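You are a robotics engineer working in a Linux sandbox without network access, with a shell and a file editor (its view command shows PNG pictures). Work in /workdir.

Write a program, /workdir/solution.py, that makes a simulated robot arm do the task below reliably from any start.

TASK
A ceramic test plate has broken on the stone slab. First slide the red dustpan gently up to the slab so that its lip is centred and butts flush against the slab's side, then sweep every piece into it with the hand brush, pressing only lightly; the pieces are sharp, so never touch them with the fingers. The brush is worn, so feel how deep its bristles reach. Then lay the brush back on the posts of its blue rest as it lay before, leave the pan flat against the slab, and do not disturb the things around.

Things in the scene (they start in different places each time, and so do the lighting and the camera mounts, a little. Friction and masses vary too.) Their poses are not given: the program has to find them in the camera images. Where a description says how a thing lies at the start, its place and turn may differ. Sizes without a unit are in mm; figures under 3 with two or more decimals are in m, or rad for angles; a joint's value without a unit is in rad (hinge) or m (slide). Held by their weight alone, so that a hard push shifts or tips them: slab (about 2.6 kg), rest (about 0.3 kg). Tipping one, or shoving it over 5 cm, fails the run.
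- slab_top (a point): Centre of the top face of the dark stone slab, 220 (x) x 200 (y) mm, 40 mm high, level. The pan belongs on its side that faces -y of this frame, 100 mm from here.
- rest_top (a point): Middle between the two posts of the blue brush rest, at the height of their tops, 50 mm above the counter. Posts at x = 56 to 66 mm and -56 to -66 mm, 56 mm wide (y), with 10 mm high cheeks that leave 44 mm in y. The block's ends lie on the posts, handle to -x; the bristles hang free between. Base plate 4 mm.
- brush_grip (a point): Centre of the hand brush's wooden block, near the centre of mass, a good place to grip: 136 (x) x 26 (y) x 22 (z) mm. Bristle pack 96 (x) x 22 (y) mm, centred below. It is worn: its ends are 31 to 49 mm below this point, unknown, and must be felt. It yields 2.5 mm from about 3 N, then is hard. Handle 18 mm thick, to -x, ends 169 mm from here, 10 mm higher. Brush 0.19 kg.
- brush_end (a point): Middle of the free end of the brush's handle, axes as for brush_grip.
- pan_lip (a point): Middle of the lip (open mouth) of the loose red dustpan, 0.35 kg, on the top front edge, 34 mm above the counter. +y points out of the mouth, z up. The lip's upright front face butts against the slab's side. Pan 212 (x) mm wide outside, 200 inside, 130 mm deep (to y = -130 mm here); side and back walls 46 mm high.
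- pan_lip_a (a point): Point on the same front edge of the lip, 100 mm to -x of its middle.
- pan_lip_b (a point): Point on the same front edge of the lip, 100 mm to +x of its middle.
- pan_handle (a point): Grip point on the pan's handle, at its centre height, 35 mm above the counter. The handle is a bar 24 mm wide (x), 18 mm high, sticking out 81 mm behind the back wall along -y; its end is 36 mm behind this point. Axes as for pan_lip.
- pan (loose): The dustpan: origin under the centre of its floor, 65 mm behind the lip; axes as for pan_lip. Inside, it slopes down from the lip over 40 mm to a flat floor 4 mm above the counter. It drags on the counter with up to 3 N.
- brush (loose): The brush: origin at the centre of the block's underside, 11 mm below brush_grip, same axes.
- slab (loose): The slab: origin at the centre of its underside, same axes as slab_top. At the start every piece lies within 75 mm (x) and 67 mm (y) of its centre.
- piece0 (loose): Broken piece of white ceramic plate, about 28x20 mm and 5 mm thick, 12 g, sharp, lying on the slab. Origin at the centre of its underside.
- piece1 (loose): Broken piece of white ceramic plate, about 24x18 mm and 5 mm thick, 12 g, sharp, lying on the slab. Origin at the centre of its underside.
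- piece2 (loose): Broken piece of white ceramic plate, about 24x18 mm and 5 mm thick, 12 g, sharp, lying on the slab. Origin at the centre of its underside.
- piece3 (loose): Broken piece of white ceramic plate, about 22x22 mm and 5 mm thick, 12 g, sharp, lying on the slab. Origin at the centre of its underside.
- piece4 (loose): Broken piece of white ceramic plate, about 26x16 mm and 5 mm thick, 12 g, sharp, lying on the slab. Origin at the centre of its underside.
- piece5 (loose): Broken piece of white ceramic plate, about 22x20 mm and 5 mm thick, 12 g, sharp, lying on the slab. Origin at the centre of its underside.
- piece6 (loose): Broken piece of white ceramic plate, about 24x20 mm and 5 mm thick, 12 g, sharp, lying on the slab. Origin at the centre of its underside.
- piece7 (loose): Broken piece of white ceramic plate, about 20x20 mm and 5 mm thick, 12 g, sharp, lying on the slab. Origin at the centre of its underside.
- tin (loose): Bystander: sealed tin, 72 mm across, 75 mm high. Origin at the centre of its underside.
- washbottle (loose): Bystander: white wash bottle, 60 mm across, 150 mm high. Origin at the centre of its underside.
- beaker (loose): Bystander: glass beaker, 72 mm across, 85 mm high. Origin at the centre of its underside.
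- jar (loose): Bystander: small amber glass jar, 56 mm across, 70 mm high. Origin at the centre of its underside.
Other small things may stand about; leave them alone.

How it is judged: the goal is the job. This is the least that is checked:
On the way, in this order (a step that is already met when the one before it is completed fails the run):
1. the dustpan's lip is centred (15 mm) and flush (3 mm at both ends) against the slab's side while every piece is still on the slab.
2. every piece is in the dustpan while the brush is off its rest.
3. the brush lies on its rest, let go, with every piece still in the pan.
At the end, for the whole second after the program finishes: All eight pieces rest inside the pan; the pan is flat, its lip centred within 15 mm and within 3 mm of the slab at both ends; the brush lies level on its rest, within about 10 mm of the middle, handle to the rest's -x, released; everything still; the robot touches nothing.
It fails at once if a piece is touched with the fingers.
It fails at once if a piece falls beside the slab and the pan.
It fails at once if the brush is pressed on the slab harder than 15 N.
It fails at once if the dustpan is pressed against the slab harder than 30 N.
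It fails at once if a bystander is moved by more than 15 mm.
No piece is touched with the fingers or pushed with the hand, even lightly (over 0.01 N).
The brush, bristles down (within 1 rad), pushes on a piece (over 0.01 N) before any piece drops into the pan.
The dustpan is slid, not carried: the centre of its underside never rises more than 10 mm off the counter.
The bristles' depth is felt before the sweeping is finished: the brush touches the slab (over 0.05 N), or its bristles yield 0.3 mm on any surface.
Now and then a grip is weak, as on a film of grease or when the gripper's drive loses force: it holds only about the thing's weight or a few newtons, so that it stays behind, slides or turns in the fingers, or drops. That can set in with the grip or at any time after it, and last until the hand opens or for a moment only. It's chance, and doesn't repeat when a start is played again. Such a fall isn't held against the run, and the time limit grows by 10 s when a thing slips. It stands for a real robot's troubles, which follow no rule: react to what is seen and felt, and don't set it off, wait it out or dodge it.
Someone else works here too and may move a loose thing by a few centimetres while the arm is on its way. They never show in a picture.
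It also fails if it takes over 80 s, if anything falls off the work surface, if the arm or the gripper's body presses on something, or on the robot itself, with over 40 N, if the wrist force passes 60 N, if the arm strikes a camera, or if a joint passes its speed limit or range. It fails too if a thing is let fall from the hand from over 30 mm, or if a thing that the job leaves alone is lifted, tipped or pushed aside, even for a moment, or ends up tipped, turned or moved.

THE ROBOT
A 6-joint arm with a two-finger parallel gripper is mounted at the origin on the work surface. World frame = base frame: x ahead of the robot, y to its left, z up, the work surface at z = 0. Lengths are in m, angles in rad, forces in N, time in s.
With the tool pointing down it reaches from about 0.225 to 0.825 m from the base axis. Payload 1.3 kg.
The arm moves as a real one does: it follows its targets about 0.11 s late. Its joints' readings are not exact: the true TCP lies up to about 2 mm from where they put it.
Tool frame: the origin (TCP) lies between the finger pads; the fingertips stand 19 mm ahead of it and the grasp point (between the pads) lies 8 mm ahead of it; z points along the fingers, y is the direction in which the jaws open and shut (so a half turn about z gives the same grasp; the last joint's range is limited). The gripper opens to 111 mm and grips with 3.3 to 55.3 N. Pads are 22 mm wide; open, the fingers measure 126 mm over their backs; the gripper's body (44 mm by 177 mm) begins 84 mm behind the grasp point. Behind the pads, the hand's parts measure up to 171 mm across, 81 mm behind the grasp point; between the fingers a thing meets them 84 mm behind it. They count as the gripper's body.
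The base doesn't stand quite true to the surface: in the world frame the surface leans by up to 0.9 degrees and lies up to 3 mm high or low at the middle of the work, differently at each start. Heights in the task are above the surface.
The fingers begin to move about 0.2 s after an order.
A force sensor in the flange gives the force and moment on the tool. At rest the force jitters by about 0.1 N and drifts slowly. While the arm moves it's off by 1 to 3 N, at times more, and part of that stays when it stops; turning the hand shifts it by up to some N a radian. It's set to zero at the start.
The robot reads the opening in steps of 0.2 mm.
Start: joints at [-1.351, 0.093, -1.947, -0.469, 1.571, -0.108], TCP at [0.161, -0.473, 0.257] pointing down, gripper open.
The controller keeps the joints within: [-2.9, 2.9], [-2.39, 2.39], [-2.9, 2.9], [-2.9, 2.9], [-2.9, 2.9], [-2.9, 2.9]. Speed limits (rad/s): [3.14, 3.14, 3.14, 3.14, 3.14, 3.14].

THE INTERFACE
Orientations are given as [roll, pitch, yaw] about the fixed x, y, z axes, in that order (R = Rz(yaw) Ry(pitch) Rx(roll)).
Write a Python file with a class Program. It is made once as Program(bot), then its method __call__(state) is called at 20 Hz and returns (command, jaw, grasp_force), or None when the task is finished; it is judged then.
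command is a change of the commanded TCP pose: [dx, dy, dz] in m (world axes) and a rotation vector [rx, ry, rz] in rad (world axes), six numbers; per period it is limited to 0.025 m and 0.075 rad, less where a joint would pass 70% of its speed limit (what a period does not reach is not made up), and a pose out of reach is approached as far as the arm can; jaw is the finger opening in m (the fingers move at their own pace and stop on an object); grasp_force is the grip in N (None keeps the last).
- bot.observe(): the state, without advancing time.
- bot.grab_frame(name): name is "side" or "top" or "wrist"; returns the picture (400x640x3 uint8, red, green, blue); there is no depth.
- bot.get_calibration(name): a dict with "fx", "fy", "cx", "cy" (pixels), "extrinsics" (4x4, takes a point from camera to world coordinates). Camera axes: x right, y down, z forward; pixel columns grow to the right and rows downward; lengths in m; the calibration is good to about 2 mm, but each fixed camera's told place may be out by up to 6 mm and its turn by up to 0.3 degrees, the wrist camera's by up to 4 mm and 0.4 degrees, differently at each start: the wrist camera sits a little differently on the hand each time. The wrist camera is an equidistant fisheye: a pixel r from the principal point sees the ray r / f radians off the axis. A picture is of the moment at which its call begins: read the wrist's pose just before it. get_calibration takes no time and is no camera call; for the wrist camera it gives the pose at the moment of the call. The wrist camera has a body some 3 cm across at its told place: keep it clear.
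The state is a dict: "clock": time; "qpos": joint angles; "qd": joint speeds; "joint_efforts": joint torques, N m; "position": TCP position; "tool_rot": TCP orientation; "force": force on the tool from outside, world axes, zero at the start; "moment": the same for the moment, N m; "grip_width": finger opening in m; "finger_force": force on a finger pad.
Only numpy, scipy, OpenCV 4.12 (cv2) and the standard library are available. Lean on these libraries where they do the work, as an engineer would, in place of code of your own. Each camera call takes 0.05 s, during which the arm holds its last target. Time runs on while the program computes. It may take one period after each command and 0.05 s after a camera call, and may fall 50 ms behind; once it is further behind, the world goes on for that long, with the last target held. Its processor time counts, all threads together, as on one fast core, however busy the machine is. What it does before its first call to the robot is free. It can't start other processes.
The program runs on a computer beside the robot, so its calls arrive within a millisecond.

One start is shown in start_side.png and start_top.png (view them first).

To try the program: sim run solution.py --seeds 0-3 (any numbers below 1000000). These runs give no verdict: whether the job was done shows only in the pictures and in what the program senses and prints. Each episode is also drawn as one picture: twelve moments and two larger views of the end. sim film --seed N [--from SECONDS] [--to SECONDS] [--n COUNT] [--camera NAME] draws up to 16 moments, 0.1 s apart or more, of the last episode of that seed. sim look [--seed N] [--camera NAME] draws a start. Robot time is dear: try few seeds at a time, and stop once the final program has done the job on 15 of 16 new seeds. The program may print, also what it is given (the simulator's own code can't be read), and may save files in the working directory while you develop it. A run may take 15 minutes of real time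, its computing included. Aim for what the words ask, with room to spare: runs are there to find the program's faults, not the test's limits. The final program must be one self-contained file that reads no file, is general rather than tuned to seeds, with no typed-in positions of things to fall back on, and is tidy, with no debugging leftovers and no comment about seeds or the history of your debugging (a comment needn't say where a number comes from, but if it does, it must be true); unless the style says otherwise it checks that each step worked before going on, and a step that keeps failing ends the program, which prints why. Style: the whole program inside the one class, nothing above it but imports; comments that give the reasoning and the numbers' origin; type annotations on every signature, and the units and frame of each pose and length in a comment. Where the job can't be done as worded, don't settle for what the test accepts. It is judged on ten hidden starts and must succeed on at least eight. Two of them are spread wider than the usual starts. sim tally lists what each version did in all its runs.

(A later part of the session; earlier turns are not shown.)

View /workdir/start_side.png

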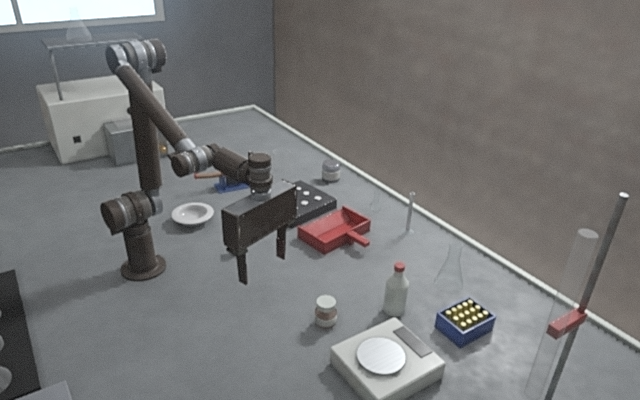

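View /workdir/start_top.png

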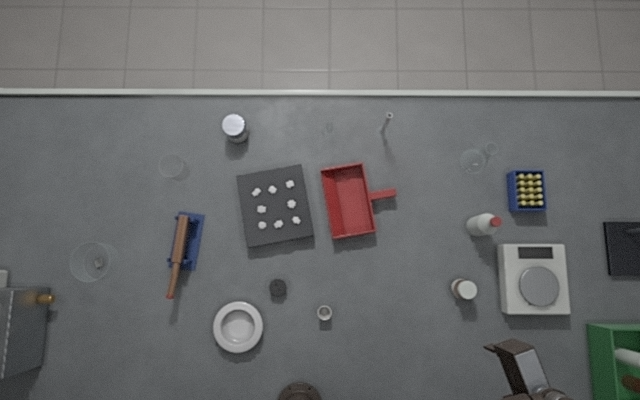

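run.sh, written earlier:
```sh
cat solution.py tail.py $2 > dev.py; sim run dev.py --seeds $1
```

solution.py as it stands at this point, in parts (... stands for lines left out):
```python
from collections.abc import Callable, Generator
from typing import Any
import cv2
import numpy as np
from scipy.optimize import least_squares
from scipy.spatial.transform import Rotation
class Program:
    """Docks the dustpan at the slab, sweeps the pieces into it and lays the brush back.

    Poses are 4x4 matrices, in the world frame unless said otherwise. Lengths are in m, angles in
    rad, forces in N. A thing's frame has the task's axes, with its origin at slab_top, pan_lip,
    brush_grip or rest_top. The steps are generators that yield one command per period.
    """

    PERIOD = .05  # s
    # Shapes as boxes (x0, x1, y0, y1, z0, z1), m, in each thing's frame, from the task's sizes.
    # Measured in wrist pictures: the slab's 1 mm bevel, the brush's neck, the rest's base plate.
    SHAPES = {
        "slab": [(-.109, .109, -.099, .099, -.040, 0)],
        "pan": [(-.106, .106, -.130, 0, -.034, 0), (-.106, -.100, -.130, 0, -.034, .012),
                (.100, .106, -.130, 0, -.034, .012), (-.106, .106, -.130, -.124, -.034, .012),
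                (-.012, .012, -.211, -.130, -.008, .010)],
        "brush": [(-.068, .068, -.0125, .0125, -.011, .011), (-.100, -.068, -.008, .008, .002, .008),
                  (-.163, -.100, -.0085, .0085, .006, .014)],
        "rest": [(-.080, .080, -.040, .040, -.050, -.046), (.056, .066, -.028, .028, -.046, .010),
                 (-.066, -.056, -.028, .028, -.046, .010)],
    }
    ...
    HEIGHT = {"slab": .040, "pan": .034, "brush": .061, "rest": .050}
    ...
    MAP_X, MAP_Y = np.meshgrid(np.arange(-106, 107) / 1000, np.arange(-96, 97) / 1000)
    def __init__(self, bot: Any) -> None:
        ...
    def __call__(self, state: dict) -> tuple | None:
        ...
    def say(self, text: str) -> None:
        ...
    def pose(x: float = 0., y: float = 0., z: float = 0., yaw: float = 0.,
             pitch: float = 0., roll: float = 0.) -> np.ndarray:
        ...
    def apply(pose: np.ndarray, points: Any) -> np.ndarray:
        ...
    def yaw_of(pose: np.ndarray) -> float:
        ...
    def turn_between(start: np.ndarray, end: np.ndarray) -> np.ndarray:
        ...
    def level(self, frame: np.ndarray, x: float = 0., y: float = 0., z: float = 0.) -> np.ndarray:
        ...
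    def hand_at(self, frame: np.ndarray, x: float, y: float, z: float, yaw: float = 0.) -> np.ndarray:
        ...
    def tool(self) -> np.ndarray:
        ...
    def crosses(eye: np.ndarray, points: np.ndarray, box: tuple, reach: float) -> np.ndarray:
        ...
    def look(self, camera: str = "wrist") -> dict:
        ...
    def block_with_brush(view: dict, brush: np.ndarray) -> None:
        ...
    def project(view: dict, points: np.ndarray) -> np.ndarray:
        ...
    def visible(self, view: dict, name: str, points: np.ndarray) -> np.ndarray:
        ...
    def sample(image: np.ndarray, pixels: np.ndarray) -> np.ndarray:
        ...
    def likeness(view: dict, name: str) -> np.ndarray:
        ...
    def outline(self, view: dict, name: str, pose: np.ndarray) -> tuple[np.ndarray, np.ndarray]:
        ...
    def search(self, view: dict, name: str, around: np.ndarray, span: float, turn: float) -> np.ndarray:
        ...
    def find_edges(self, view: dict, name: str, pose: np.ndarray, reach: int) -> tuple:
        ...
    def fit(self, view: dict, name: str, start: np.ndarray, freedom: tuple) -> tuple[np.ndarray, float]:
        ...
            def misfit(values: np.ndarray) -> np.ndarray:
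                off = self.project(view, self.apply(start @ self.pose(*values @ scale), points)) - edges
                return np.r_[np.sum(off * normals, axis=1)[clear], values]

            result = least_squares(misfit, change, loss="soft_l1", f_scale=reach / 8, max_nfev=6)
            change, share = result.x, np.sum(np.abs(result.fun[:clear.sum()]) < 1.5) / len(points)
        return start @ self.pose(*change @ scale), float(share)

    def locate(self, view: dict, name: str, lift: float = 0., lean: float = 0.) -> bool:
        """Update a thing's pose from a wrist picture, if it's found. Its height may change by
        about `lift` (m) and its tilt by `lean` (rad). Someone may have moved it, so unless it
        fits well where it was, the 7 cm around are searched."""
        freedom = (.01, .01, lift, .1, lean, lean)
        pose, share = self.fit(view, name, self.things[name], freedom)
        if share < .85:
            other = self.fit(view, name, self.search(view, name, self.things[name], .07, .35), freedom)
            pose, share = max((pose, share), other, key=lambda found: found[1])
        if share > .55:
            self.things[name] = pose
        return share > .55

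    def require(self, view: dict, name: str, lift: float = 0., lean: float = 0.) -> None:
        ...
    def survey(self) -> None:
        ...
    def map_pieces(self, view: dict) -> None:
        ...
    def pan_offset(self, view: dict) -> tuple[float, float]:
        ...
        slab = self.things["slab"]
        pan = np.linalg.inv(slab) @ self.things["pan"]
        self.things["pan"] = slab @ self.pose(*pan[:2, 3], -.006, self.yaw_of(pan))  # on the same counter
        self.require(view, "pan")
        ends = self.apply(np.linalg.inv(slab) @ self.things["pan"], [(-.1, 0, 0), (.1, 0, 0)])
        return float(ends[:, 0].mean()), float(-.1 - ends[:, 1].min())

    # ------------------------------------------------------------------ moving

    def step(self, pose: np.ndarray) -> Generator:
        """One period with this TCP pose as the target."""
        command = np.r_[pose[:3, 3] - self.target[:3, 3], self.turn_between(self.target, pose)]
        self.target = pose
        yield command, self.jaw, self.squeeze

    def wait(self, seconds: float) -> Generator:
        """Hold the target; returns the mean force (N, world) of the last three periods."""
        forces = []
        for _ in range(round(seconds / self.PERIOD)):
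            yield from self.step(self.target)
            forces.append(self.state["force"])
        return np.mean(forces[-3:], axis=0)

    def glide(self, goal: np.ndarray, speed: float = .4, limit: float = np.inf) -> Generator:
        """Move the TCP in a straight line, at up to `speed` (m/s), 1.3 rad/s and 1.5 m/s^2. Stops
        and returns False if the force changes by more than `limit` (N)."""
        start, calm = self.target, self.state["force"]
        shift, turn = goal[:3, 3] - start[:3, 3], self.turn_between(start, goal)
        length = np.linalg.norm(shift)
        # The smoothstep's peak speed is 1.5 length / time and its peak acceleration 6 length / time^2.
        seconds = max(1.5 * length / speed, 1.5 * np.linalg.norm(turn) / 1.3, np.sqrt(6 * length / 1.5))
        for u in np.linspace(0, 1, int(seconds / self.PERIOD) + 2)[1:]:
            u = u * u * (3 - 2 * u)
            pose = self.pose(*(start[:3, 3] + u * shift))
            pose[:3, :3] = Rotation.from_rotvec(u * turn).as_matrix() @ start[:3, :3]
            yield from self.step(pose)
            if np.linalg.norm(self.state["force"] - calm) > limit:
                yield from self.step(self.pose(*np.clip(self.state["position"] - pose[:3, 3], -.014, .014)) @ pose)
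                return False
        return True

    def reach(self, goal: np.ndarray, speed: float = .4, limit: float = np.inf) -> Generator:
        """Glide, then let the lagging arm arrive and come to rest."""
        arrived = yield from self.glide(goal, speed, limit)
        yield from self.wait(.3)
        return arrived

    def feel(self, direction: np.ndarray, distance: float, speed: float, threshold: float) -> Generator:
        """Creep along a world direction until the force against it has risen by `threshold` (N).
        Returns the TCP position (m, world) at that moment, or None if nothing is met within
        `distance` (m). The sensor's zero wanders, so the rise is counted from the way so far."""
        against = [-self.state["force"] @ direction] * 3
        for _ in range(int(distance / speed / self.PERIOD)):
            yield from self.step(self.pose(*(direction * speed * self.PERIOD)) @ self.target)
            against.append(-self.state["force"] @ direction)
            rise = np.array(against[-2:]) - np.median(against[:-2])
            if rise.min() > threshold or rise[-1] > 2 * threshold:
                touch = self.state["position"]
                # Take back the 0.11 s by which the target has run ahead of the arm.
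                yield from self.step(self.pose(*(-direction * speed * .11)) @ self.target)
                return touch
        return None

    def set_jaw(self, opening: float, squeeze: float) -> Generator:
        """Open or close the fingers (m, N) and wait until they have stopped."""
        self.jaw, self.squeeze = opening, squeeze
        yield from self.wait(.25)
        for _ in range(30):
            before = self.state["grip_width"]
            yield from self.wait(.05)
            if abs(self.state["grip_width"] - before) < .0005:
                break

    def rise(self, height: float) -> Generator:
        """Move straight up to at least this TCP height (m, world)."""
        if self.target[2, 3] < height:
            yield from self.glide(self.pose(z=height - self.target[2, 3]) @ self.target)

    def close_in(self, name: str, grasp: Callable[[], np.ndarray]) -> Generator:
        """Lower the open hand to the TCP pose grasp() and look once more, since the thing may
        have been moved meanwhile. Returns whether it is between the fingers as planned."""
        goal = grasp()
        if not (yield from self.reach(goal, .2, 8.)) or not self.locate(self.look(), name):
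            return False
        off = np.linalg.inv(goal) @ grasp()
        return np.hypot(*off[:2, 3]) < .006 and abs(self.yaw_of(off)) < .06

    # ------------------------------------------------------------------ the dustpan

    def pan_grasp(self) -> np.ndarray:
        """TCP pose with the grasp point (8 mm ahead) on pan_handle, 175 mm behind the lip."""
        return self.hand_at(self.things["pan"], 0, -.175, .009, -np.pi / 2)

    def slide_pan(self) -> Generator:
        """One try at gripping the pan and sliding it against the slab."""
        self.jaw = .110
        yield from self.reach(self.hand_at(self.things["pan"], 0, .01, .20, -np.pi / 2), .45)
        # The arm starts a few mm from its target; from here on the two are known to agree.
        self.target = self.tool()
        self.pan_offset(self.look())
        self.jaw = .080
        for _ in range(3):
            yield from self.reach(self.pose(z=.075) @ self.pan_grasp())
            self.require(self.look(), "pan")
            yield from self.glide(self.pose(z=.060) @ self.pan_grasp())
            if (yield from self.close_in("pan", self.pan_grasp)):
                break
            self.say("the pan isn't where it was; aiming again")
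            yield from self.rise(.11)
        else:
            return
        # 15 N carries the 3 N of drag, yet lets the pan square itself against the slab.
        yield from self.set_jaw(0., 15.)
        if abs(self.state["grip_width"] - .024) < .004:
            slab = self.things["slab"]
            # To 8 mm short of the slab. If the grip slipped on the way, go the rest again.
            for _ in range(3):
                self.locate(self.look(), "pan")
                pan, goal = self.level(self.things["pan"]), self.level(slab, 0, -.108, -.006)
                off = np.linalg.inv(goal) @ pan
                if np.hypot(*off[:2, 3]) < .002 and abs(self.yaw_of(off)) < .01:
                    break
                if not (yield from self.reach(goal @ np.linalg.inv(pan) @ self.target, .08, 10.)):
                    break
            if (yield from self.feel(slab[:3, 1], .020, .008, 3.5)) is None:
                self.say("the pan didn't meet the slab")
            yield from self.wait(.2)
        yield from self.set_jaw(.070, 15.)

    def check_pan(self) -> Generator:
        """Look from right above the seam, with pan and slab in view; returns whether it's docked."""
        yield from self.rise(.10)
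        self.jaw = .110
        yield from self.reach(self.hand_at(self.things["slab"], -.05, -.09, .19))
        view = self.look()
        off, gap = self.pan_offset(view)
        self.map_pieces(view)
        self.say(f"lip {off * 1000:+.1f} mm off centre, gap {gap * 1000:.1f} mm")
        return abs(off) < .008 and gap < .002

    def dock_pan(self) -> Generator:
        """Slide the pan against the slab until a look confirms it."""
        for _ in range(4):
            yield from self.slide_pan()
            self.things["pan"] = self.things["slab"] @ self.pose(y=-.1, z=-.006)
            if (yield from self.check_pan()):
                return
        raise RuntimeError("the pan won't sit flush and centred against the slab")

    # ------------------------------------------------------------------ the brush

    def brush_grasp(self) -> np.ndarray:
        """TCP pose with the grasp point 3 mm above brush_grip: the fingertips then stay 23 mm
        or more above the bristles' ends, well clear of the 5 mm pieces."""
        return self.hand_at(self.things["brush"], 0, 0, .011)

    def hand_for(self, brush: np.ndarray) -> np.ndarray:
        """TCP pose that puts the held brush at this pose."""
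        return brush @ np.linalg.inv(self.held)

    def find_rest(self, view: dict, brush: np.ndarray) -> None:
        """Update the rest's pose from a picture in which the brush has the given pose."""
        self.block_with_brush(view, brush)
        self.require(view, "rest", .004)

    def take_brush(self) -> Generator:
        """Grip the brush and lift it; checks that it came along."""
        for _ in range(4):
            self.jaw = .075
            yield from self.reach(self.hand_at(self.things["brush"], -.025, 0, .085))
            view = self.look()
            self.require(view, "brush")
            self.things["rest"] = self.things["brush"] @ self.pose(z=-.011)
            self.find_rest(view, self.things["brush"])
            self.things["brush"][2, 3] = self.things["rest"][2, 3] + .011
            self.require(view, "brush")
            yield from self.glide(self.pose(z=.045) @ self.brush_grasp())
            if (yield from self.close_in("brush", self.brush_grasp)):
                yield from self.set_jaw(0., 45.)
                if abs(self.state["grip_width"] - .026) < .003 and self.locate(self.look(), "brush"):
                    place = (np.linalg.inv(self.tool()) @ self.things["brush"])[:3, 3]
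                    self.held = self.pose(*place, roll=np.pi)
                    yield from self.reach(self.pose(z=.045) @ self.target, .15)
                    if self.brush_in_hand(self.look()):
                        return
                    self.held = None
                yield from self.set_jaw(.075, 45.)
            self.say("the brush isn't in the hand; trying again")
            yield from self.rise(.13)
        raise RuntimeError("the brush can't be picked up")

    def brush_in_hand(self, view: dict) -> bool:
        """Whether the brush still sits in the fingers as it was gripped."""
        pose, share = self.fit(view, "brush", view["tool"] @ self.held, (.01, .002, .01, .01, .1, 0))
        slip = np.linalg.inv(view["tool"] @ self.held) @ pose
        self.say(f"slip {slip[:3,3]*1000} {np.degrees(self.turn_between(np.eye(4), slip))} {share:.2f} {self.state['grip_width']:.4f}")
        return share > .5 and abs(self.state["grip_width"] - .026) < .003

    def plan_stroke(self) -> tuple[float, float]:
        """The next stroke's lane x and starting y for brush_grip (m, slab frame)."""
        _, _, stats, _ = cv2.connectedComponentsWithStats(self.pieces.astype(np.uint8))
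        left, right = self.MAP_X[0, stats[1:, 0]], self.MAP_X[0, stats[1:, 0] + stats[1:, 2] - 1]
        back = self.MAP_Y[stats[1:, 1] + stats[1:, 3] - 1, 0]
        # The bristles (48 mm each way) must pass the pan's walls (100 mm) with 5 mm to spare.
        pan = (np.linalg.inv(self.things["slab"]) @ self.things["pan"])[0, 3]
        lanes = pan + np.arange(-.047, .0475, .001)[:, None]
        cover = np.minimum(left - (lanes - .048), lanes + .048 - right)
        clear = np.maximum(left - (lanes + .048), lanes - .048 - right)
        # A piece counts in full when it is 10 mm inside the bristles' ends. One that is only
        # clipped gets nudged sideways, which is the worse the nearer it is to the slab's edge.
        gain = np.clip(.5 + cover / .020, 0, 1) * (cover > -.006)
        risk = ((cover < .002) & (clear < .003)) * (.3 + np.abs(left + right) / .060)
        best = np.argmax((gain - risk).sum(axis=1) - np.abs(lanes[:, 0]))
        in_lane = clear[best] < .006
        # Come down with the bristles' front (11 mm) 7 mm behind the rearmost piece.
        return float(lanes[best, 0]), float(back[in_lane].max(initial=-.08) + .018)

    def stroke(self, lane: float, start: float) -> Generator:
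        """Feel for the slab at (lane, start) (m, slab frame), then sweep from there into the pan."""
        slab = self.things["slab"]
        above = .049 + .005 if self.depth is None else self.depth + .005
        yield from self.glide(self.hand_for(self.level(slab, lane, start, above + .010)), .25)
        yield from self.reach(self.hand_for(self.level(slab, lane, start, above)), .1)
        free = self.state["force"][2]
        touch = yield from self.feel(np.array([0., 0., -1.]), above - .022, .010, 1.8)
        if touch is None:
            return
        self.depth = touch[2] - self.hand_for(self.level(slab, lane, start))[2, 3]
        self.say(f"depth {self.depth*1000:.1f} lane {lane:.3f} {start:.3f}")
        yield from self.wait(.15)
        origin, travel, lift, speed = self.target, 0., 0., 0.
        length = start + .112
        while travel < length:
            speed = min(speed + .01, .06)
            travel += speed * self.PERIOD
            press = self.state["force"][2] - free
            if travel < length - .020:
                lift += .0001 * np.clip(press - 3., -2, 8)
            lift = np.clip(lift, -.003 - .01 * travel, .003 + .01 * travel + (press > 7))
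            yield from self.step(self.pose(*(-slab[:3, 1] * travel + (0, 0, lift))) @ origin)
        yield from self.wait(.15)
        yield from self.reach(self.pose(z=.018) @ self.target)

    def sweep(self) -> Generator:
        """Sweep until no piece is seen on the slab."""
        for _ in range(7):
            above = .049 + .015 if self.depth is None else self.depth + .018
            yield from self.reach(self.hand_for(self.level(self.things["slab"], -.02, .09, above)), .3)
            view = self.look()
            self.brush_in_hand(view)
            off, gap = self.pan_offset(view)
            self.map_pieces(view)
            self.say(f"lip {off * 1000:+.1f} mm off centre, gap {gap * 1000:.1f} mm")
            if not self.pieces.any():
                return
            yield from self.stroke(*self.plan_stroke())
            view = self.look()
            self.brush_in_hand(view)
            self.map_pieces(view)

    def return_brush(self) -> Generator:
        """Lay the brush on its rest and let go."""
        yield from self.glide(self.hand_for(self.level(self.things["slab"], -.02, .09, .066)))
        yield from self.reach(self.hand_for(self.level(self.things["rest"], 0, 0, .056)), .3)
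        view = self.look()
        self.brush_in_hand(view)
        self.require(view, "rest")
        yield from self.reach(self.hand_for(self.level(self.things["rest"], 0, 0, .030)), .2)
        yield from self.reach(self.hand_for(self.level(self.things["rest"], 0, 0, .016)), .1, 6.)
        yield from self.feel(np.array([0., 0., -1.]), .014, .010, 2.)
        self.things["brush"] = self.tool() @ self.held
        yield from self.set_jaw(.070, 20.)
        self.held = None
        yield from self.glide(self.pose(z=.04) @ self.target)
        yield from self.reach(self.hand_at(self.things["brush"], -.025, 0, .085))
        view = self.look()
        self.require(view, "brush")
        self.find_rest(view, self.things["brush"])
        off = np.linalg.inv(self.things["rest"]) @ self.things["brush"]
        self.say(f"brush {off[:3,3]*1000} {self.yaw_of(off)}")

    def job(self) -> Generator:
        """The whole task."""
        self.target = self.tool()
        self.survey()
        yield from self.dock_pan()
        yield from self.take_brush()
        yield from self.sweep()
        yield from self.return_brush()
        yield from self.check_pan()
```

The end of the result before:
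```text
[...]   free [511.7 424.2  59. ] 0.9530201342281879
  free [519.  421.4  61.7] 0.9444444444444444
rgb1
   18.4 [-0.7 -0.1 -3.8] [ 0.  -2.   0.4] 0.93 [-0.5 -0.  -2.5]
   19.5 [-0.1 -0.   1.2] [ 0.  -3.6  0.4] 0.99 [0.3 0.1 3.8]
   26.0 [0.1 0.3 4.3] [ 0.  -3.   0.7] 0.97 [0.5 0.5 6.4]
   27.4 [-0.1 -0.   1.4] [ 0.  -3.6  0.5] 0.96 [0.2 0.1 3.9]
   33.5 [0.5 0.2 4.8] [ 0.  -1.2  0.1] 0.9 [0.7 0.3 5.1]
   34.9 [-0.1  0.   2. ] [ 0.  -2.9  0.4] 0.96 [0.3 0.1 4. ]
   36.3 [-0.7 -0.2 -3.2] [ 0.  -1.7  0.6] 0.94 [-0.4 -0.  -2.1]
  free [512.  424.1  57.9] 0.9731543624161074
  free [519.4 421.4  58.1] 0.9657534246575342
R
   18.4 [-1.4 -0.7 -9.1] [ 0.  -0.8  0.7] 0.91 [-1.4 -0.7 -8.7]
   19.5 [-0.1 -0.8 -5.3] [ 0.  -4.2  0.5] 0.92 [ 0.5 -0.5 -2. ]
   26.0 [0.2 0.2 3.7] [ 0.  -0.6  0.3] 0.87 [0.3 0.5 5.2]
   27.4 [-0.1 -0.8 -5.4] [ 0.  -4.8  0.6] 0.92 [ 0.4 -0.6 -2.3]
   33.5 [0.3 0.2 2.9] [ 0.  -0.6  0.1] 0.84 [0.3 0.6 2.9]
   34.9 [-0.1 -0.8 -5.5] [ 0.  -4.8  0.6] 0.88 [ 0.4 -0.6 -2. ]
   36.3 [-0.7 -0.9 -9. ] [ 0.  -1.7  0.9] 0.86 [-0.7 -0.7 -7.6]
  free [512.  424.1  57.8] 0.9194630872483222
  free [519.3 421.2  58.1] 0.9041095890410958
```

```bash
cd /workdir; python3 - <<'E'
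s=open('solution.py').read()
def cut(a,b,new):
    global s
    i=s.index(a); j=s.index(b,i) if b else len(s); s=s[:i]+new+s[j:]
def rep(a,b):
    global s
    assert a in s,a; s=s.replace(a,b)
rep('''    PERIOD = .05  # s
''','''    class Slipped(Exception):
        """The brush no longer sits in the fingers as it was gripped."""

    PERIOD = .05  # s
''')
cut('    def locate(','    # ------------------------------------------------------------------ moving','''    def locate(self, view: dict, name: str, lift: float = 0.) -> bool:
        """Update a thing's pose from a wrist picture, if it's found; its height may change by
        about `lift` (m). Someone may have moved it, so unless it fits well where it was, the
        7 cm around are searched."""
        freedom = (.01, .01, lift, .1, 0, 0)
        pose, share = self.fit(view, name, self.things[name], freedom)
        if share < .85:
            other = self.fit(view, name, self.search(view, name, self.things[name], .07, .35), freedom)
            pose, share = max((pose, share), other, key=lambda found: found[1])
        if share > .6:
            self.things[name] = pose
        return share > .6

    def require(self, view: dict, name: str, lift: float = 0.) -> None:
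        """Like locate, but takes up to two more pictures and then gives up."""
        if not (self.locate(view, name, lift) or any(
                self.locate({**self.look(), "blockers": view["blockers"]}, name, lift) for _ in range(2))):
            raise RuntimeError(f"the {name} can't be made out in the wrist picture")

    def survey(self) -> None:
        """Rough poses of everything from the top camera, while the arm is still out of its way."""
        view = self.look("top")
        # From this far the slab's edges are faint, but white specks on a dark ground are unmistakable.
        xs, ys = np.meshgrid(np.arange(.15, .90, .003), np.arange(-.70, .80, .003))
        grid = np.dstack([xs, ys, np.full_like(xs, self.HEIGHT["slab"])])
        flat = self.sample(view["image"].min(axis=2), self.project(view, grid)).astype(np.float32)
        ground = cv2.morphologyEx(flat, cv2.MORPH_OPEN, np.ones((11, 11)))
        lightest = self.sample(view["image"].max(axis=2), self.project(view, grid))
        specks = (flat > 1.7 * ground) & (flat > 1.2 * np.median(flat)) & (flat > .75 * lightest)
        crowd = grid.reshape(-1, 3)[np.argmax(cv2.blur(specks.astype(np.float32), (51, 51)))]
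        near = specks & (np.linalg.norm(grid - crowd, axis=2) < .125)
        if not near.any():
            raise RuntimeError("no pieces are to be seen from above")
        centre = grid[near].mean(axis=0)
        # Pan and brush are looked for in the 45 cm around the slab.
        for name, span in (("slab", .027), ("pan", .45), ("brush", .45)):
            pose = self.search(view, name, self.pose(*centre[:2], self.HEIGHT[name]), span, .7)
            if name != "slab":  # once more, with the perspective of the place found
                pose = self.search(view, name, pose, .03, .1)
            self.things[name], share = self.fit(view, name, pose, (.01, .01, 0, .1, 0, 0))
            if share < .3:
                raise RuntimeError(f"the {name} isn't to be seen from above")
        self.things["rest"] = self.things["brush"] @ self.pose(z=-.011)

    def white_on(self, view: dict, grid: np.ndarray, seen: np.ndarray) -> tuple[np.ndarray, np.ndarray]:
        """Which points of a 1 mm grid (m, world) are white ceramic, and which could be judged.
        A piece is narrower than 29 mm and far lighter than its ground; glare is wider."""
        flat = self.sample(view["image"].min(axis=2), self.project(view, grid))
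        ground = cv2.morphologyEx(np.where(seen, flat, 255).astype(np.uint8), cv2.MORPH_OPEN, np.ones((29, 29)))
        seen = seen & (ground < 175)
        return seen & (flat > .6 * ground + .4 * 240), seen

    def map_pieces(self, view: dict) -> None:
        """Renew the map of the pieces wherever this picture shows the slab's top."""
        grid = self.apply(self.things["slab"], np.dstack([self.MAP_X, self.MAP_Y, 0 * self.MAP_X + .003]))
        white, seen = self.white_on(view, grid, self.visible(view, "slab", grid))
        pieces = np.where(seen, white, self.pieces).astype(np.uint8)
        self.pieces = cv2.morphologyEx(pieces, cv2.MORPH_OPEN, np.ones((7, 7))) > 0

    def pan_offset(self, view: dict) -> tuple[float, float]:
        """Find slab and pan in one picture, so that the camera's own errors cancel. Returns how
        far the lip is off centre and the wider of the gaps at its ends (m, slab frame)."""
        self.require(view, "slab", .005)
        view["blockers"]["slab"] = self.things["slab"], self.SHAPES["slab"]
        self.things["pan"][2, 3] = self.things["slab"][2, 3] - .006  # they stand on the same counter
        self.require(view, "pan")
        ends = self.apply(np.linalg.inv(self.things["slab"]) @ self.things["pan"], [(-.1, 0, 0), (.1, 0, 0)])
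        return float(ends[:, 0].mean()), float(-.1 - ends[:, 1].min())

''')
cut('    # ------------------------------------------------------------------ moving',None,'''    # ------------------------------------------------------------------ moving

    def step(self, pose: np.ndarray) -> Generator:
        """One period with this TCP pose as the target."""
        command = np.r_[pose[:3, 3] - self.target[:3, 3], self.turn_between(self.target, pose)]
        self.target = pose
        yield command, self.jaw, self.squeeze
        if self.held is not None and abs(self.state["grip_width"] - .026) > .004:
            raise self.Slipped("the fingers have lost the 26 mm block")

    def nudge(self, shift: Any) -> Generator:
        """One period with the target shifted (m, world)."""
        yield from self.step(self.pose(*shift) @ self.target)

    def wait(self, seconds: float) -> Generator:
        """Hold the target; returns the mean force (N, world) of the last three periods."""
        forces = []
        for _ in range(round(seconds / self.PERIOD)):
            yield from self.step(self.target)
            forces.append(self.state["force"])
        return np.mean(forces[-3:], axis=0)

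    def path(self, goal: np.ndarray, speed: float, ease: float) -> list[np.ndarray]:
        """TCP poses, one a period, on the straight line from the target to the goal, with at most
        this speed (m/s), this acceleration (m/s^2) and 1.4 rad/s."""
        start = self.target
        shift, turn = goal[:3, 3] - start[:3, 3], self.turn_between(start, goal)
        length = np.linalg.norm(shift)
        # A minimum-jerk move peaks at 1.875 length / time and at 5.77 length / time^2.
        seconds = max(1.875 * length / speed, 1.875 * np.linalg.norm(turn) / 1.4, np.sqrt(5.77 * length / ease))
        poses = []
        for u in np.linspace(0, 1, int(seconds / self.PERIOD) + 2)[1:]:
            u = u ** 3 * (10 - 15 * u + 6 * u * u)
            poses.append(self.pose(*(start[:3, 3] + u * shift)))
            poses[-1][:3, :3] = Rotation.from_rotvec(u * turn).as_matrix() @ start[:3, :3]
        return poses

    def glide(self, goal: np.ndarray, speed: float = .45, ease: float = 1.2, limit: float = np.inf) -> Generator:
        """Move the TCP to the goal. Stops and returns False if the force changes by `limit` (N)."""
        calm = self.state["force"]
        for pose in self.path(goal, speed, ease):
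            yield from self.step(pose)
            if np.linalg.norm(self.state["force"] - calm) > limit:
                yield from self.nudge(np.clip(self.state["position"] - pose[:3, 3], -.014, .014))
                return False
        return True

    def reach(self, goal: np.ndarray, speed: float = .45, ease: float = 1.2, limit: float = np.inf) -> Generator:
        """Glide, then let the lagging arm arrive and come to rest."""
        arrived = yield from self.glide(goal, speed, ease, limit)
        yield from self.wait(.2)
        return arrived

    def rise(self, height: float) -> Generator:
        """Move straight up to at least this TCP height (m, world)."""
        if self.target[2, 3] < height:
            yield from self.glide(self.pose(z=height - self.target[2, 3]) @ self.target)

    def feel(self, direction: np.ndarray, distance: float, speed: float, threshold: float) -> Generator:
        """Creep along a world direction until the force against it has risen by `threshold` (N).
        Returns the TCP position (m, world) at that moment, or None if nothing is met within
        `distance` (m). The sensor's zero wanders, so the rise is counted from the way so far."""
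        against = [-self.state["force"] @ direction] * 3
        for _ in range(int(distance / speed / self.PERIOD)):
            yield from self.nudge(direction * speed * self.PERIOD)
            against.append(-self.state["force"] @ direction)
            rise = np.array(against[-2:]) - np.median(against[:-2])
            if rise.min() > threshold or rise[-1] > 2 * threshold:
                touch = self.state["position"]
                # Take back the 0.11 s by which the target has run ahead of the arm.
                yield from self.nudge(-direction * speed * .11)
                return touch
        return None

    def set_jaw(self, opening: float, squeeze: float) -> Generator:
        """Open or close the fingers (m, N) and wait until they have stopped."""
        self.jaw, self.squeeze = opening, squeeze
        yield from self.wait(.3)
        for _ in range(30):
            before = self.state["grip_width"]
            yield from self.wait(.05)
            if abs(self.state["grip_width"] - before) < .0005:
                break

    def close_in(self, name: str, grasp: Callable[[], np.ndarray]) -> Generator:
        """Lower the open hand to the TCP pose grasp() and look once more, since the thing may
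        have been moved meanwhile. Returns whether it is between the fingers as planned."""
        goal = grasp()
        yield from self.glide(self.pose(z=.045) @ goal)
        if not (yield from self.reach(goal, .12, 1., 8.)) or not self.locate(self.look(), name):
            return False
        off = np.linalg.inv(self.tool()) @ grasp()
        distance, turn = np.hypot(*off[:2, 3]), abs(self.yaw_of(off))
        if distance > .015 or turn > .15:
            return False
        if distance > .003 or turn > .03:
            return (yield from self.reach(self.target @ off, .05, .3, 8.))
        return True

    # ------------------------------------------------------------------ the dustpan

    def pan_grasp(self) -> np.ndarray:
        """TCP pose with the grasp point (8 mm ahead) on pan_handle, 175 mm behind the lip."""
        return self.hand_at(self.things["pan"], 0, -.175, .009, -np.pi / 2)

    def grip_pan(self) -> Generator:
        """Grip the pan's handle; returns the force reading (N, world) of the free hand there."""
        for _ in range(4):
            self.jaw = .080
            yield from self.rise(.10)
            yield from self.reach(self.pose(z=.075) @ self.pan_grasp())
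            self.require(self.look(), "pan")
            if (yield from self.close_in("pan", self.pan_grasp)):
                free = yield from self.wait(.1)
                # 20 N easily carries the 3 N of drag, yet lets the pan square itself on the slab.
                yield from self.set_jaw(0., 20.)
                if abs(self.state["grip_width"] - .024) < .004:
                    return free
                yield from self.set_jaw(.080, 20.)
            self.say("the pan's handle isn't between the fingers; aiming again")
        raise RuntimeError("the pan's handle can't be gripped")

    def slide_pan(self, free: np.ndarray) -> Generator:
        """Slide the gripped pan to the slab and press it home; returns False if the grip slips.
        `free` is the force reading (N, world) of the free hand."""
        slab = self.things["slab"]
        self.locate(self.look(), "pan")
        in_hand = np.linalg.inv(self.tool()) @ self.things["pan"]
        # To 7 mm short of the slab. The height gives way to the force, as the counter leans.
        goal = slab @ self.pose(0, -.107, -.006) @ np.linalg.inv(self.things["pan"]) @ self.target
        lift = 0.
        for pose in self.path(goal, .09, .25):
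            force = self.state["force"] - free
            if np.hypot(*force[:2]) > 12:
                break
            lift = np.clip(lift + .00006 * (force[2] - 1), -.003, .003)
            yield from self.step(self.pose(z=lift) @ pose)
        yield from self.wait(.15)
        view = self.look()
        self.things["pan"] = expected = view["tool"] @ in_hand
        if not self.locate(view, "pan") or np.linalg.norm((self.things["pan"] - expected)[:2, 3]) > .004:
            return False
        touch = yield from self.feel(slab[:3, 1], .022, .009, 4.)
        # Let the push fade, or the arm springs forward when the fingers open.
        for _ in range(8):
            yield from self.nudge(np.clip(.0002 * (self.state["force"] - free), -.001, .001))
        self.things["pan"] = self.tool() @ in_hand
        self.things["pan"] = self.level(self.things["pan"])
        return touch is not None

    def check_pan(self) -> Generator:
        """Look from right above the seam, with pan and slab in view; returns whether it's docked."""
        yield from self.rise(.09)
        self.jaw = .110
        yield from self.reach(self.hand_at(self.things["slab"], -.05, -.11, .19))
        view = self.look()
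        off, gap = self.pan_offset(view)
        self.map_pieces(view)
        self.say(f"the lip is {off * 1000:+.1f} mm off centre and {gap * 1000:.1f} mm from the slab")
        return abs(off) < .008 and gap < .0022

    def dock_pan(self) -> Generator:
        """Slide the pan against the slab until a look confirms it."""
        for _ in range(5):
            # The slab is measured with the hand turned as for the grip, so camera errors cancel.
            self.jaw = .110
            yield from self.rise(.09)
            yield from self.reach(self.hand_at(self.things["pan"], 0, .02, .20, -np.pi / 2))
            self.pan_offset(self.look())
            # The arm starts some mm from its target; at rest here, the two must agree.
            yield from self.wait(.1)
            self.target = self.tool()
            home = yield from self.slide_pan((yield from self.grip_pan()))
            yield from self.set_jaw(.060, 20.)
            if not home:
                self.say("the pan hasn't reached the slab; gripping it anew")
            elif (yield from self.check_pan()):
                return
        raise RuntimeError("the pan won't sit flush and centred against the slab")

    # ------------------------------------------------------------------ the brush

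    def brush_grasp(self) -> np.ndarray:
        """TCP pose with the grasp point 3 mm above brush_grip: the fingertips then stay 23 mm
        or more above the bristles' ends, well clear of the 5 mm pieces."""
        return self.things["brush"] @ self.pose(z=.011, roll=np.pi)

    def hand_for(self, name: str, x: float, y: float, z: float) -> np.ndarray:
        """TCP pose that holds brush_grip at a point (m) in the named thing's frame, axes alike."""
        return self.level(self.things[name], x, y, z) @ np.linalg.inv(self.held)

    def inspect_brush(self) -> Generator:
        """Look at the loose brush from above, and at the rest if the brush lies there. Returns
        brush_grip's pose in the rest's frame."""
        yield from self.reach(self.hand_at(self.things["brush"], -.03, 0, .09))
        view = self.look()
        before = self.things["brush"]
        self.require(view, "brush", .005)
        if np.linalg.norm((before - self.things["rest"])[:2, 3]) < .03:
            self.block_with_brush(view, self.things["brush"])
            self.require(view, "rest", .004)
        return np.linalg.inv(self.things["rest"]) @ self.things["brush"]

    def take_brush(self) -> Generator:
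        """Grip the brush where it stands and lift it."""
        for _ in range(4):
            self.jaw = .070
            place = yield from self.inspect_brush()
            if np.hypot(*place[:2, 3]) < .02:  # on its rest, whose base gives the better height
                self.things["brush"][2, 3] = self.things["rest"][2, 3] + .011
            if (yield from self.close_in("brush", self.brush_grasp)):
                yield from self.set_jaw(0., 45.)
                if abs(self.state["grip_width"] - .026) < .003 and self.locate(self.look(), "brush"):
                    self.held = self.pose(*(np.linalg.inv(self.tool()) @ self.things["brush"])[:3, 3], roll=np.pi)
                    yield from self.lift_brush()
                    return
                yield from self.set_jaw(.070, 45.)
            self.say("the brush isn't between the fingers; aiming again")
            yield from self.rise(self.things["brush"][2, 3] + .06)
        raise RuntimeError("the brush can't be gripped")

    def lift_brush(self) -> Generator:
        """Lift until the bristles clear the rest's cheeks (20 mm over the slab); check the grip."""
        height = self.hand_for("slab", 0, 0, (self.depth or .049) + .025)[2, 3]
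        yield from self.reach(self.pose(z=height - self.target[2, 3]) @ self.target, .15, .5)
        self.check_grip(self.look())

    def check_grip(self, view: dict) -> None:
        """Raise Slipped unless the picture shows the brush in the fingers as it was gripped.
        With the background, the fit's height wanders by 6 mm and its pitch by 0.07 rad."""
        gripped = view["tool"] @ self.held
        pose, share = self.fit(view, "brush", gripped, (.01, .002, .01, .01, .1, 0))
        slip = np.linalg.inv(gripped) @ pose
        self.say(f"slip {slip[:3,3]*1000} {np.degrees(self.turn_between(np.eye(4), slip))} {share:.2f}")
        if share < .6 or abs(slip[0, 3]) > .004 or abs(slip[2, 3]) > .010 or abs(slip[0, 2] + .04) > .09:
            raise self.Slipped("the brush has shifted in the fingers")

    def let_go(self, distance: float) -> Generator:
        """Lower the brush by up to `distance` (m) until it is borne, and open the fingers. They
        hold it loosely meanwhile, so that it turns level on what it meets."""
        held, self.held = self.held, None
        if self.state["grip_width"] > .010:
            self.squeeze = 5.
            yield from self.feel(np.array([0., 0., -1.]), distance, .014, 2.5)
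        self.things["brush"] = self.level(self.tool() @ held)
        yield from self.set_jaw(.060, 20.)
        yield from self.glide(self.pose(z=.035) @ self.target, ease=.6)

    def recover_brush(self) -> Generator:
        """After a slip: stand the brush on whatever is below it, to be gripped anew."""
        yield from self.let_go(self.target[2, 3] - self.hand_for("slab", 0, 0, .020)[2, 3]
                               if self.state["grip_width"] > .010 else 0)

    def return_brush(self) -> Generator:
        """Lay the brush on its rest and let go; returns whether a look confirms it."""
        yield from self.lift_brush()
        yield from self.reach(self.hand_for("rest", 0, 0, (self.depth or .049) + .015), .25, .8)
        view = self.look()
        self.check_grip(view)
        self.require(view, "rest")
        yield from self.glide(self.hand_for("rest", 0, 0, (self.depth or .049) + .015), ease=.5)
        yield from self.reach(self.hand_for("rest", 0, 0, .017), .08, .4, 6.)
        yield from self.let_go(.016)
        place = yield from self.inspect_brush()
        self.say(f"the brush lies {place[0, 3] * 1000:+.1f}, {place[1, 3] * 1000:+.1f} mm from the rest's middle {place[2,3]}")
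        return np.hypot(*place[:2, 3]) < .007 and abs(self.yaw_of(place)) < .08 and abs(place[2, 3] - .011) < .008

    # ------------------------------------------------------------------ sweeping

    def plan_stroke(self) -> tuple[float, float]:
        """The next stroke's lane x and starting y for brush_grip (m, slab frame)."""
        _, _, stats, _ = cv2.connectedComponentsWithStats(self.pieces.astype(np.uint8))
        left, right = self.MAP_X[0, stats[1:, 0]], self.MAP_X[0, stats[1:, 0] + stats[1:, 2] - 1]
        back = self.MAP_Y[stats[1:, 1] + stats[1:, 3] - 1, 0]
        # The bristles (48 mm each way) must pass the pan's walls (100 mm) with 5 mm to spare.
        pan = (np.linalg.inv(self.things["slab"]) @ self.things["pan"])[0, 3]
        lanes = pan + np.arange(-.047, .0475, .001)[:, None]
        cover = np.minimum(left - (lanes - .048), lanes + .048 - right)
        clear = np.maximum(left - (lanes + .048), lanes - .048 - right)
        # A piece counts in full when it is 16 mm inside the bristles' ends. One that is only
        # clipped gets nudged sideways, which is the worse the nearer it is to the slab's edge.
        gain = np.clip(.6 + cover / .040, 0, 1) * (cover > -.006)
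        risk = ((cover < .002) & (clear < .003)) * (.3 + np.abs(left + right) / .060)
        best = np.argmax((gain - risk).sum(axis=1) - np.abs(lanes[:, 0]))
        # Come down with the bristles' front (11 mm) 8 mm behind the rearmost piece.
        return float(lanes[best, 0]), float(min(back.max() + .019, .104))

    def stroke(self, lane: float, start: float) -> Generator:
        """Feel for the slab at (lane, start) (m, slab frame), then sweep from there into the pan."""
        above = (self.depth or .049) + .006
        yield from self.reach(self.hand_for("slab", lane, start, above), .2, .6)
        free = (yield from self.wait(.1))[2]
        touch = yield from self.feel(np.array([0., 0., -1.]), above - .024, .011, 1.8)
        if touch is None:
            raise self.Slipped("the bristles met no resistance")
        self.depth = touch[2] - self.hand_for("slab", lane, start, 0)[2, 3]
        self.say(f"the bristles reach {self.depth * 1000:.1f} mm deep; sweeping at x = {lane * 1000:+.0f} mm")
        # The stroke ends with the bristles' front 10 mm past the edge: every piece is then on the
        # pan's slope, while the slab still bears the brush.
        origin, ahead, length = self.target, -self.things["slab"][:3, 1], start + .099
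        travel = lift = 0.
        while travel < length:
            # 70 mm/s, eased in and out at 0.1 m/s^2: the soft arm dips and overshoots otherwise.
            travel += self.PERIOD * min(.07, np.sqrt(.2 * (min(travel, length - travel) + .0005)))
            # Hold the 3 N at which the bristles yield, within what a 0.9 degree lean can ask for.
            press = self.state["force"][2] - free
            lift += .0001 * np.clip(press - 3., -2 if travel < length - .012 else 0, 8)
            room = .003 + .016 * travel
            lift = np.clip(lift, -room, room + .010 * (press > 6))
            yield from self.step(self.pose(*(ahead * travel + (0, 0, lift))) @ origin)
        yield from self.wait(.1)
        yield from self.glide(self.pose(*(-.012 * ahead + (0, 0, .011))) @ self.target, ease=.6)

    def sweep(self) -> Generator:
        """Sweep until no piece is seen on the slab, or the pan is seen to have been moved."""
        lane = -.02
        for _ in range(6):
            # Back along the swept lane, low, to look from behind the pieces.
            above = self.depth + .011 if self.depth else .058
            if self.depth is None or lane is None:
                yield from self.glide(self.hand_for("slab", -.02, .105, .074), .3, .8)
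            else:
                yield from self.glide(self.hand_for("slab", lane, .095, above), .3, 1.)
            yield from self.reach(self.hand_for("slab", -.02, .095, above), .3, .8)
            view = self.look()
            self.check_grip(view)
            off, gap = self.pan_offset(view)
            self.map_pieces(view)
            self.say(f"lip {off * 1000:+.1f} mm off centre, gap {gap * 1000:.1f} mm")
            if not self.pieces.any() or abs(off) > .012 or gap > .010:
                return
            lane, start = self.plan_stroke()
            yield from self.stroke(lane, start)
            yield from self.wait(.1)
            self.map_pieces(self.look())

    def job(self) -> Generator:
        """The whole task."""
        self.target = self.tool()
        self.survey()
        yield from self.dock_pan()
        for _ in range(6):
            try:
                yield from self.take_brush()
                yield from self.sweep()
                if not (yield from self.return_brush()):
                    continue
            except self.Slipped as slip:
                self.say(f"{slip}; setting it down to grip it anew")
                yield from self.recover_brush()
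                continue
            if not (yield from self.check_pan()):
                yield from self.dock_pan()
            if not self.pieces.any():
                self.say("done")
                return
        raise RuntimeError("the sweeping keeps going wrong")
''')
open('solution.py','w').write(s)
E
cat > ts.py <<'E'
import pickle,glob,numpy as np,time
from solution import Program
for f in sorted(glob.glob('d/*.pkl')):
    D=pickle.load(open(f,'rb'))
    if len(D)==2:
        s=D[0][0]; c=s[3]; v=dict(image=s[2],camera=np.array(c['extrinsics']),f=np.array([c['fx'],c['fy']]),c=np.array([c['cx'],c['cy']]),fisheye=False,blockers={})
    else: v=D[1][0][1]
    P=Program(None); P.look=lambda c:dict(v); sh=[]; fit=P.fit
    def ff(*a): r=fit(*a); sh.append(round(r[1],2)); return r
    P.fit=ff; t=time.process_time(); P.survey()
    print(f,[(n,(T[:2,3]*1e3).round().tolist(),round(P.yaw_of(T),2)) for n,T in P.things.items() if n!='rest'],sh,round(time.process_time()-t,2))
E
export OMP_NUM_THREADS=1 OPENBLAS_NUM_THREADS=1; python3 ts.py && sh run.sh 0,2,3,4
```

```text
d/p_47024.pkl [('slab', [541.0, 185.0], -0.17), ('pan', [534.0, 17.0], -0.38), ('brush', [534.0, 389.0], -0.09)] [0.95, 0.99, 0.95] 0.82
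d/p_55532.pkl [('slab', [611.0, 183.0], 0.04), ('pan', [602.0, 7.0], -0.14), ('brush', [567.0, 373.0], 0.06)] [0.95, 0.99, 0.93] 0.78
d/p_71013.pkl [('slab', [595.0, 181.0], -0.2), ('pan', [577.0, 25.0], -0.08), ('brush', [547.0, 437.0], -0.17)] [0.86, 0.99, 0.9] 0.87
d/r_49715.pkl [('slab', [542.0, 220.0], 0.17), ('pan', [565.0, 47.0], 0.13), ('brush', [507.0, 430.0], 0.02)] [0.88, 0.98, 0.9] 0.97
d/r_71013.pkl [('slab', [595.0, 181.0], -0.2), ('pan', [577.0, 25.0], -0.08), ('brush', [547.0, 437.0], -0.17)] [0.86, 0.99, 0.9] 0.83
seed 0: ran (73.48 s, 0.93 s of it while the program computed)
  peaks (forces smoothed over 0.04 s; joint_speed as a share of its limit): {'wrist_N': 8.07, 'joint_speed': 0.42}
  printed:
     14.1 s  the lip is +1.9 mm off centre and -1.7 mm from the slab
     19.0 s  slip [-0.42  0.1  -3.66] [-0.01 -2.62 -0.23] 0.93
     20.7 s  slip [0.02 0.12 0.32] [ 0.   -3.94  0.03] 0.97
     20.7 s  lip +0.5 mm off centre, gap -1.8 mm
     23.8 s  the bristles reach 33.7 mm deep; sweeping at x = -29 mm
     29.1 s  slip [-0.    0.14  0.32] [ 0.   -4.23  0.13] 0.94
     29.1 s  lip +0.6 mm off centre, gap -1.4 mm
     31.2 s  the bristles reach 34.2 mm deep; sweeping at x = +37 mm
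     36.9 s  slip [0.02 0.15 0.43] [ 0.01 -4.37  0.13] 0.94
     36.9 s  lip +0.7 mm off centre, gap -1.6 mm
     38.6 s  the bristles reach 33.7 mm deep; sweeping at x = -28 mm
     43.8 s  slip [-0.02  0.15  0.51] [ 0.   -4.18  0.13] 0.94
     43.8 s  lip +0.8 mm off centre, gap -1.3 mm
     45.6 s  the bristles reach 34.2 mm deep; sweeping at x = -28 mm
     50.8 s  slip [0.05 0.17 0.67] [ 0.01 -3.84  0.15] 0.95
     50.8 s  lip +0.6 mm off centre, gap -1.6 mm
     52.5 s  the bristles reach 34.0 mm deep; sweeping at x = -28 mm
     57.7 s  slip [0.02 0.2  0.63] [ 0.   -3.92  0.09] 0.97
     57.7 s  lip +0.8 mm off centre, gap -1.5 mm
     59.5 s  the bristles reach 33.7 mm deep; sweeping at x = -28 mm
     63.8 s  slip [-0.08  0.32  0.92] [ 0.   -5.64  0.09] 0.97
     66.6 s  slip [-0.53 -0.01 -4.16] [ 0.   -3.95  0.06] 0.94
     70.2 s  the brush lies +0.6, +0.9 mm from the rest's middle 0.010001120452528371
     72.0 s  the lip is +2.0 mm off centre and -1.5 mm from the slab
     72.0 s  done
    d/r_71013.pkl
seed 2: ran (44.64 s, 0.54 s of it while the program computed)
  peaks (forces smoothed over 0.04 s; joint_speed as a share of its limit): {'wrist_N': 5.87, 'joint_speed': 0.5}
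  printed:
     13.4 s  the lip is -2.9 mm off centre and 0.9 mm from the slab
     18.2 s  slip [-0.1   0.03 -0.62] [ 0.   -3.44  0.  ] 0.97
     19.7 s  slip [ 0.15 -0.16  2.66] [ 0.01 -5.6   0.15] 0.97
     19.7 s  lip -3.6 mm off centre, gap 1.6 mm
     22.8 s  the bristles reach 32.6 mm deep; sweeping at x = -29 mm
     28.1 s  slip [ 0.07 -0.18  2.85] [ 0.01 -5.83  0.16] 0.99
     28.1 s  lip -3.5 mm off centre, gap 1.4 mm
     30.3 s  the bristles reach 31.4 mm deep; sweeping at x = +36 mm
     36.0 s  slip [ 0.18 -0.08  4.81] [ 0.   -5.65  0.  ] 0.99
     36.0 s  lip -3.8 mm off centre, gap 1.1 mm
     36.7 s  slip [ 0.13 -0.12  4.35] [ 0.   -6.23  0.09] 0.96
     37.8 s  slip [-0.31 -0.06  0.62] [ 0.   -4.86  0.07] 0.96
     41.7 s  the brush lies +1.9, +0.4 mm from the rest's middle 0.010112573289191483
     43.3 s  the lip is -3.3 mm off centre and -0.0 mm from the slab
     43.3 s  done
    d/r_47024.pkl
seed 3: ran (88.54 s, 0.59 s of it while the program computed)
  peaks (forces smoothed over 0.04 s; joint_speed as a share of its limit): {'wrist_N': 9.17, 'joint_speed': 0.42}
  printed:
     14.8 s  the lip is +1.1 mm off centre and -0.8 mm from the slab
     19.6 s  slip [-0.53 -0.08 -1.69] [ 0.01 -4.28  0.29] 0.96
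     21.1 s  slip [-0.43  0.11  2.69] [-0.   -4.99 -0.04] 0.93
     21.1 s  lip +0.7 mm off centre, gap -2.7 mm
     23.5 s  the bristles reach 43.3 mm deep; sweeping at x = +31 mm
     29.2 s  slip [-0.43  0.04  3.  ] [ 0.   -5.01  0.05] 0.96
     29.2 s  lip +0.8 mm off centre, gap -3.1 mm
     31.0 s  the bristles reach 42.0 mm deep; sweeping at x = -29 mm
     36.4 s  slip [-0.41  0.05  3.02] [-0.  -5.1 -0. ] 0.93
     36.4 s  lip +0.6 mm off centre, gap -3.0 mm
     37.0 s  slip [-0.41  0.04  3.05] [ 0.   -4.67  0.03] 0.93
     38.1 s  slip [-0.5  -0.16 -1.71] [ 0.01 -4.29  0.37] 0.96
     42.1 s  the brush lies -2.4, +2.2 mm from the rest's middle 0.02822747704855521
     46.4 s  slip [-0.49 -0.84 24.14] [ -0.02 -12.3   -0.16] 0.91
     46.4 s  the brush has shifted in the fingers; setting it down to grip it anew
     55.5 s  slip [-0.47 -0.97 28.69] [-0.03 -3.39 -1.01] 0.82
     55.5 s  the brush has shifted in the fingers; setting it down to grip it anew
     64.5 s  slip [-0.04 -1.15 32.71] [-0.07 -9.92 -0.84] 0.90
     64.5 s  the brush has shifted in the fingers; setting it down to grip it anew
     73.6 s  slip [-0.51 -1.28 32.16] [-0.05 -9.9  -0.52] 0.88
     73.6 s  the brush has shifted in the fingers; setting it down to grip it anew
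    d/r_55532.pkl
    d/r_55532.pkl
    d/r_55532.pkl
    d/r_55532.pkl
    d/r_55532.pkl
     82.6 s  slip [-0.31 -1.33 32.85] [-0.   -9.17 -0.05] 0.91
     82.6 s  the brush has shifted in the fingers; setting it down to grip it anew
    d/r_55532.pkl
    d/r_55532.pkl
    d/r_55532.pkl
    d/r_55532.pkl
     87.2 s  giving up: the sweeping keeps going wrong
    d/r_55532.pkl
seed 4: ran (14.77 s, 0.42 s of it while the program computed)
  peaks (forces smoothed over 0.04 s; joint_speed as a share of its limit): {'wrist_N': 8.78, 'joint_speed': 0.48}
  printed:
     11.5 s  the pan hasn't reached the slab; gripping it anew
     13.4 s  giving up: the slab can't be made out in the wrist picture
    d/r_59806.pkl
seed 0 drawn, picture: /workdir/pics/film_14_0.png
seed 2 drawn, picture: /workdir/pics/film_14_2.png
seed 3 drawn, picture: /workdir/pics/film_14_3.png
seed 4 drawn, picture: /workdir/pics/film_14_4.png
4 run
```

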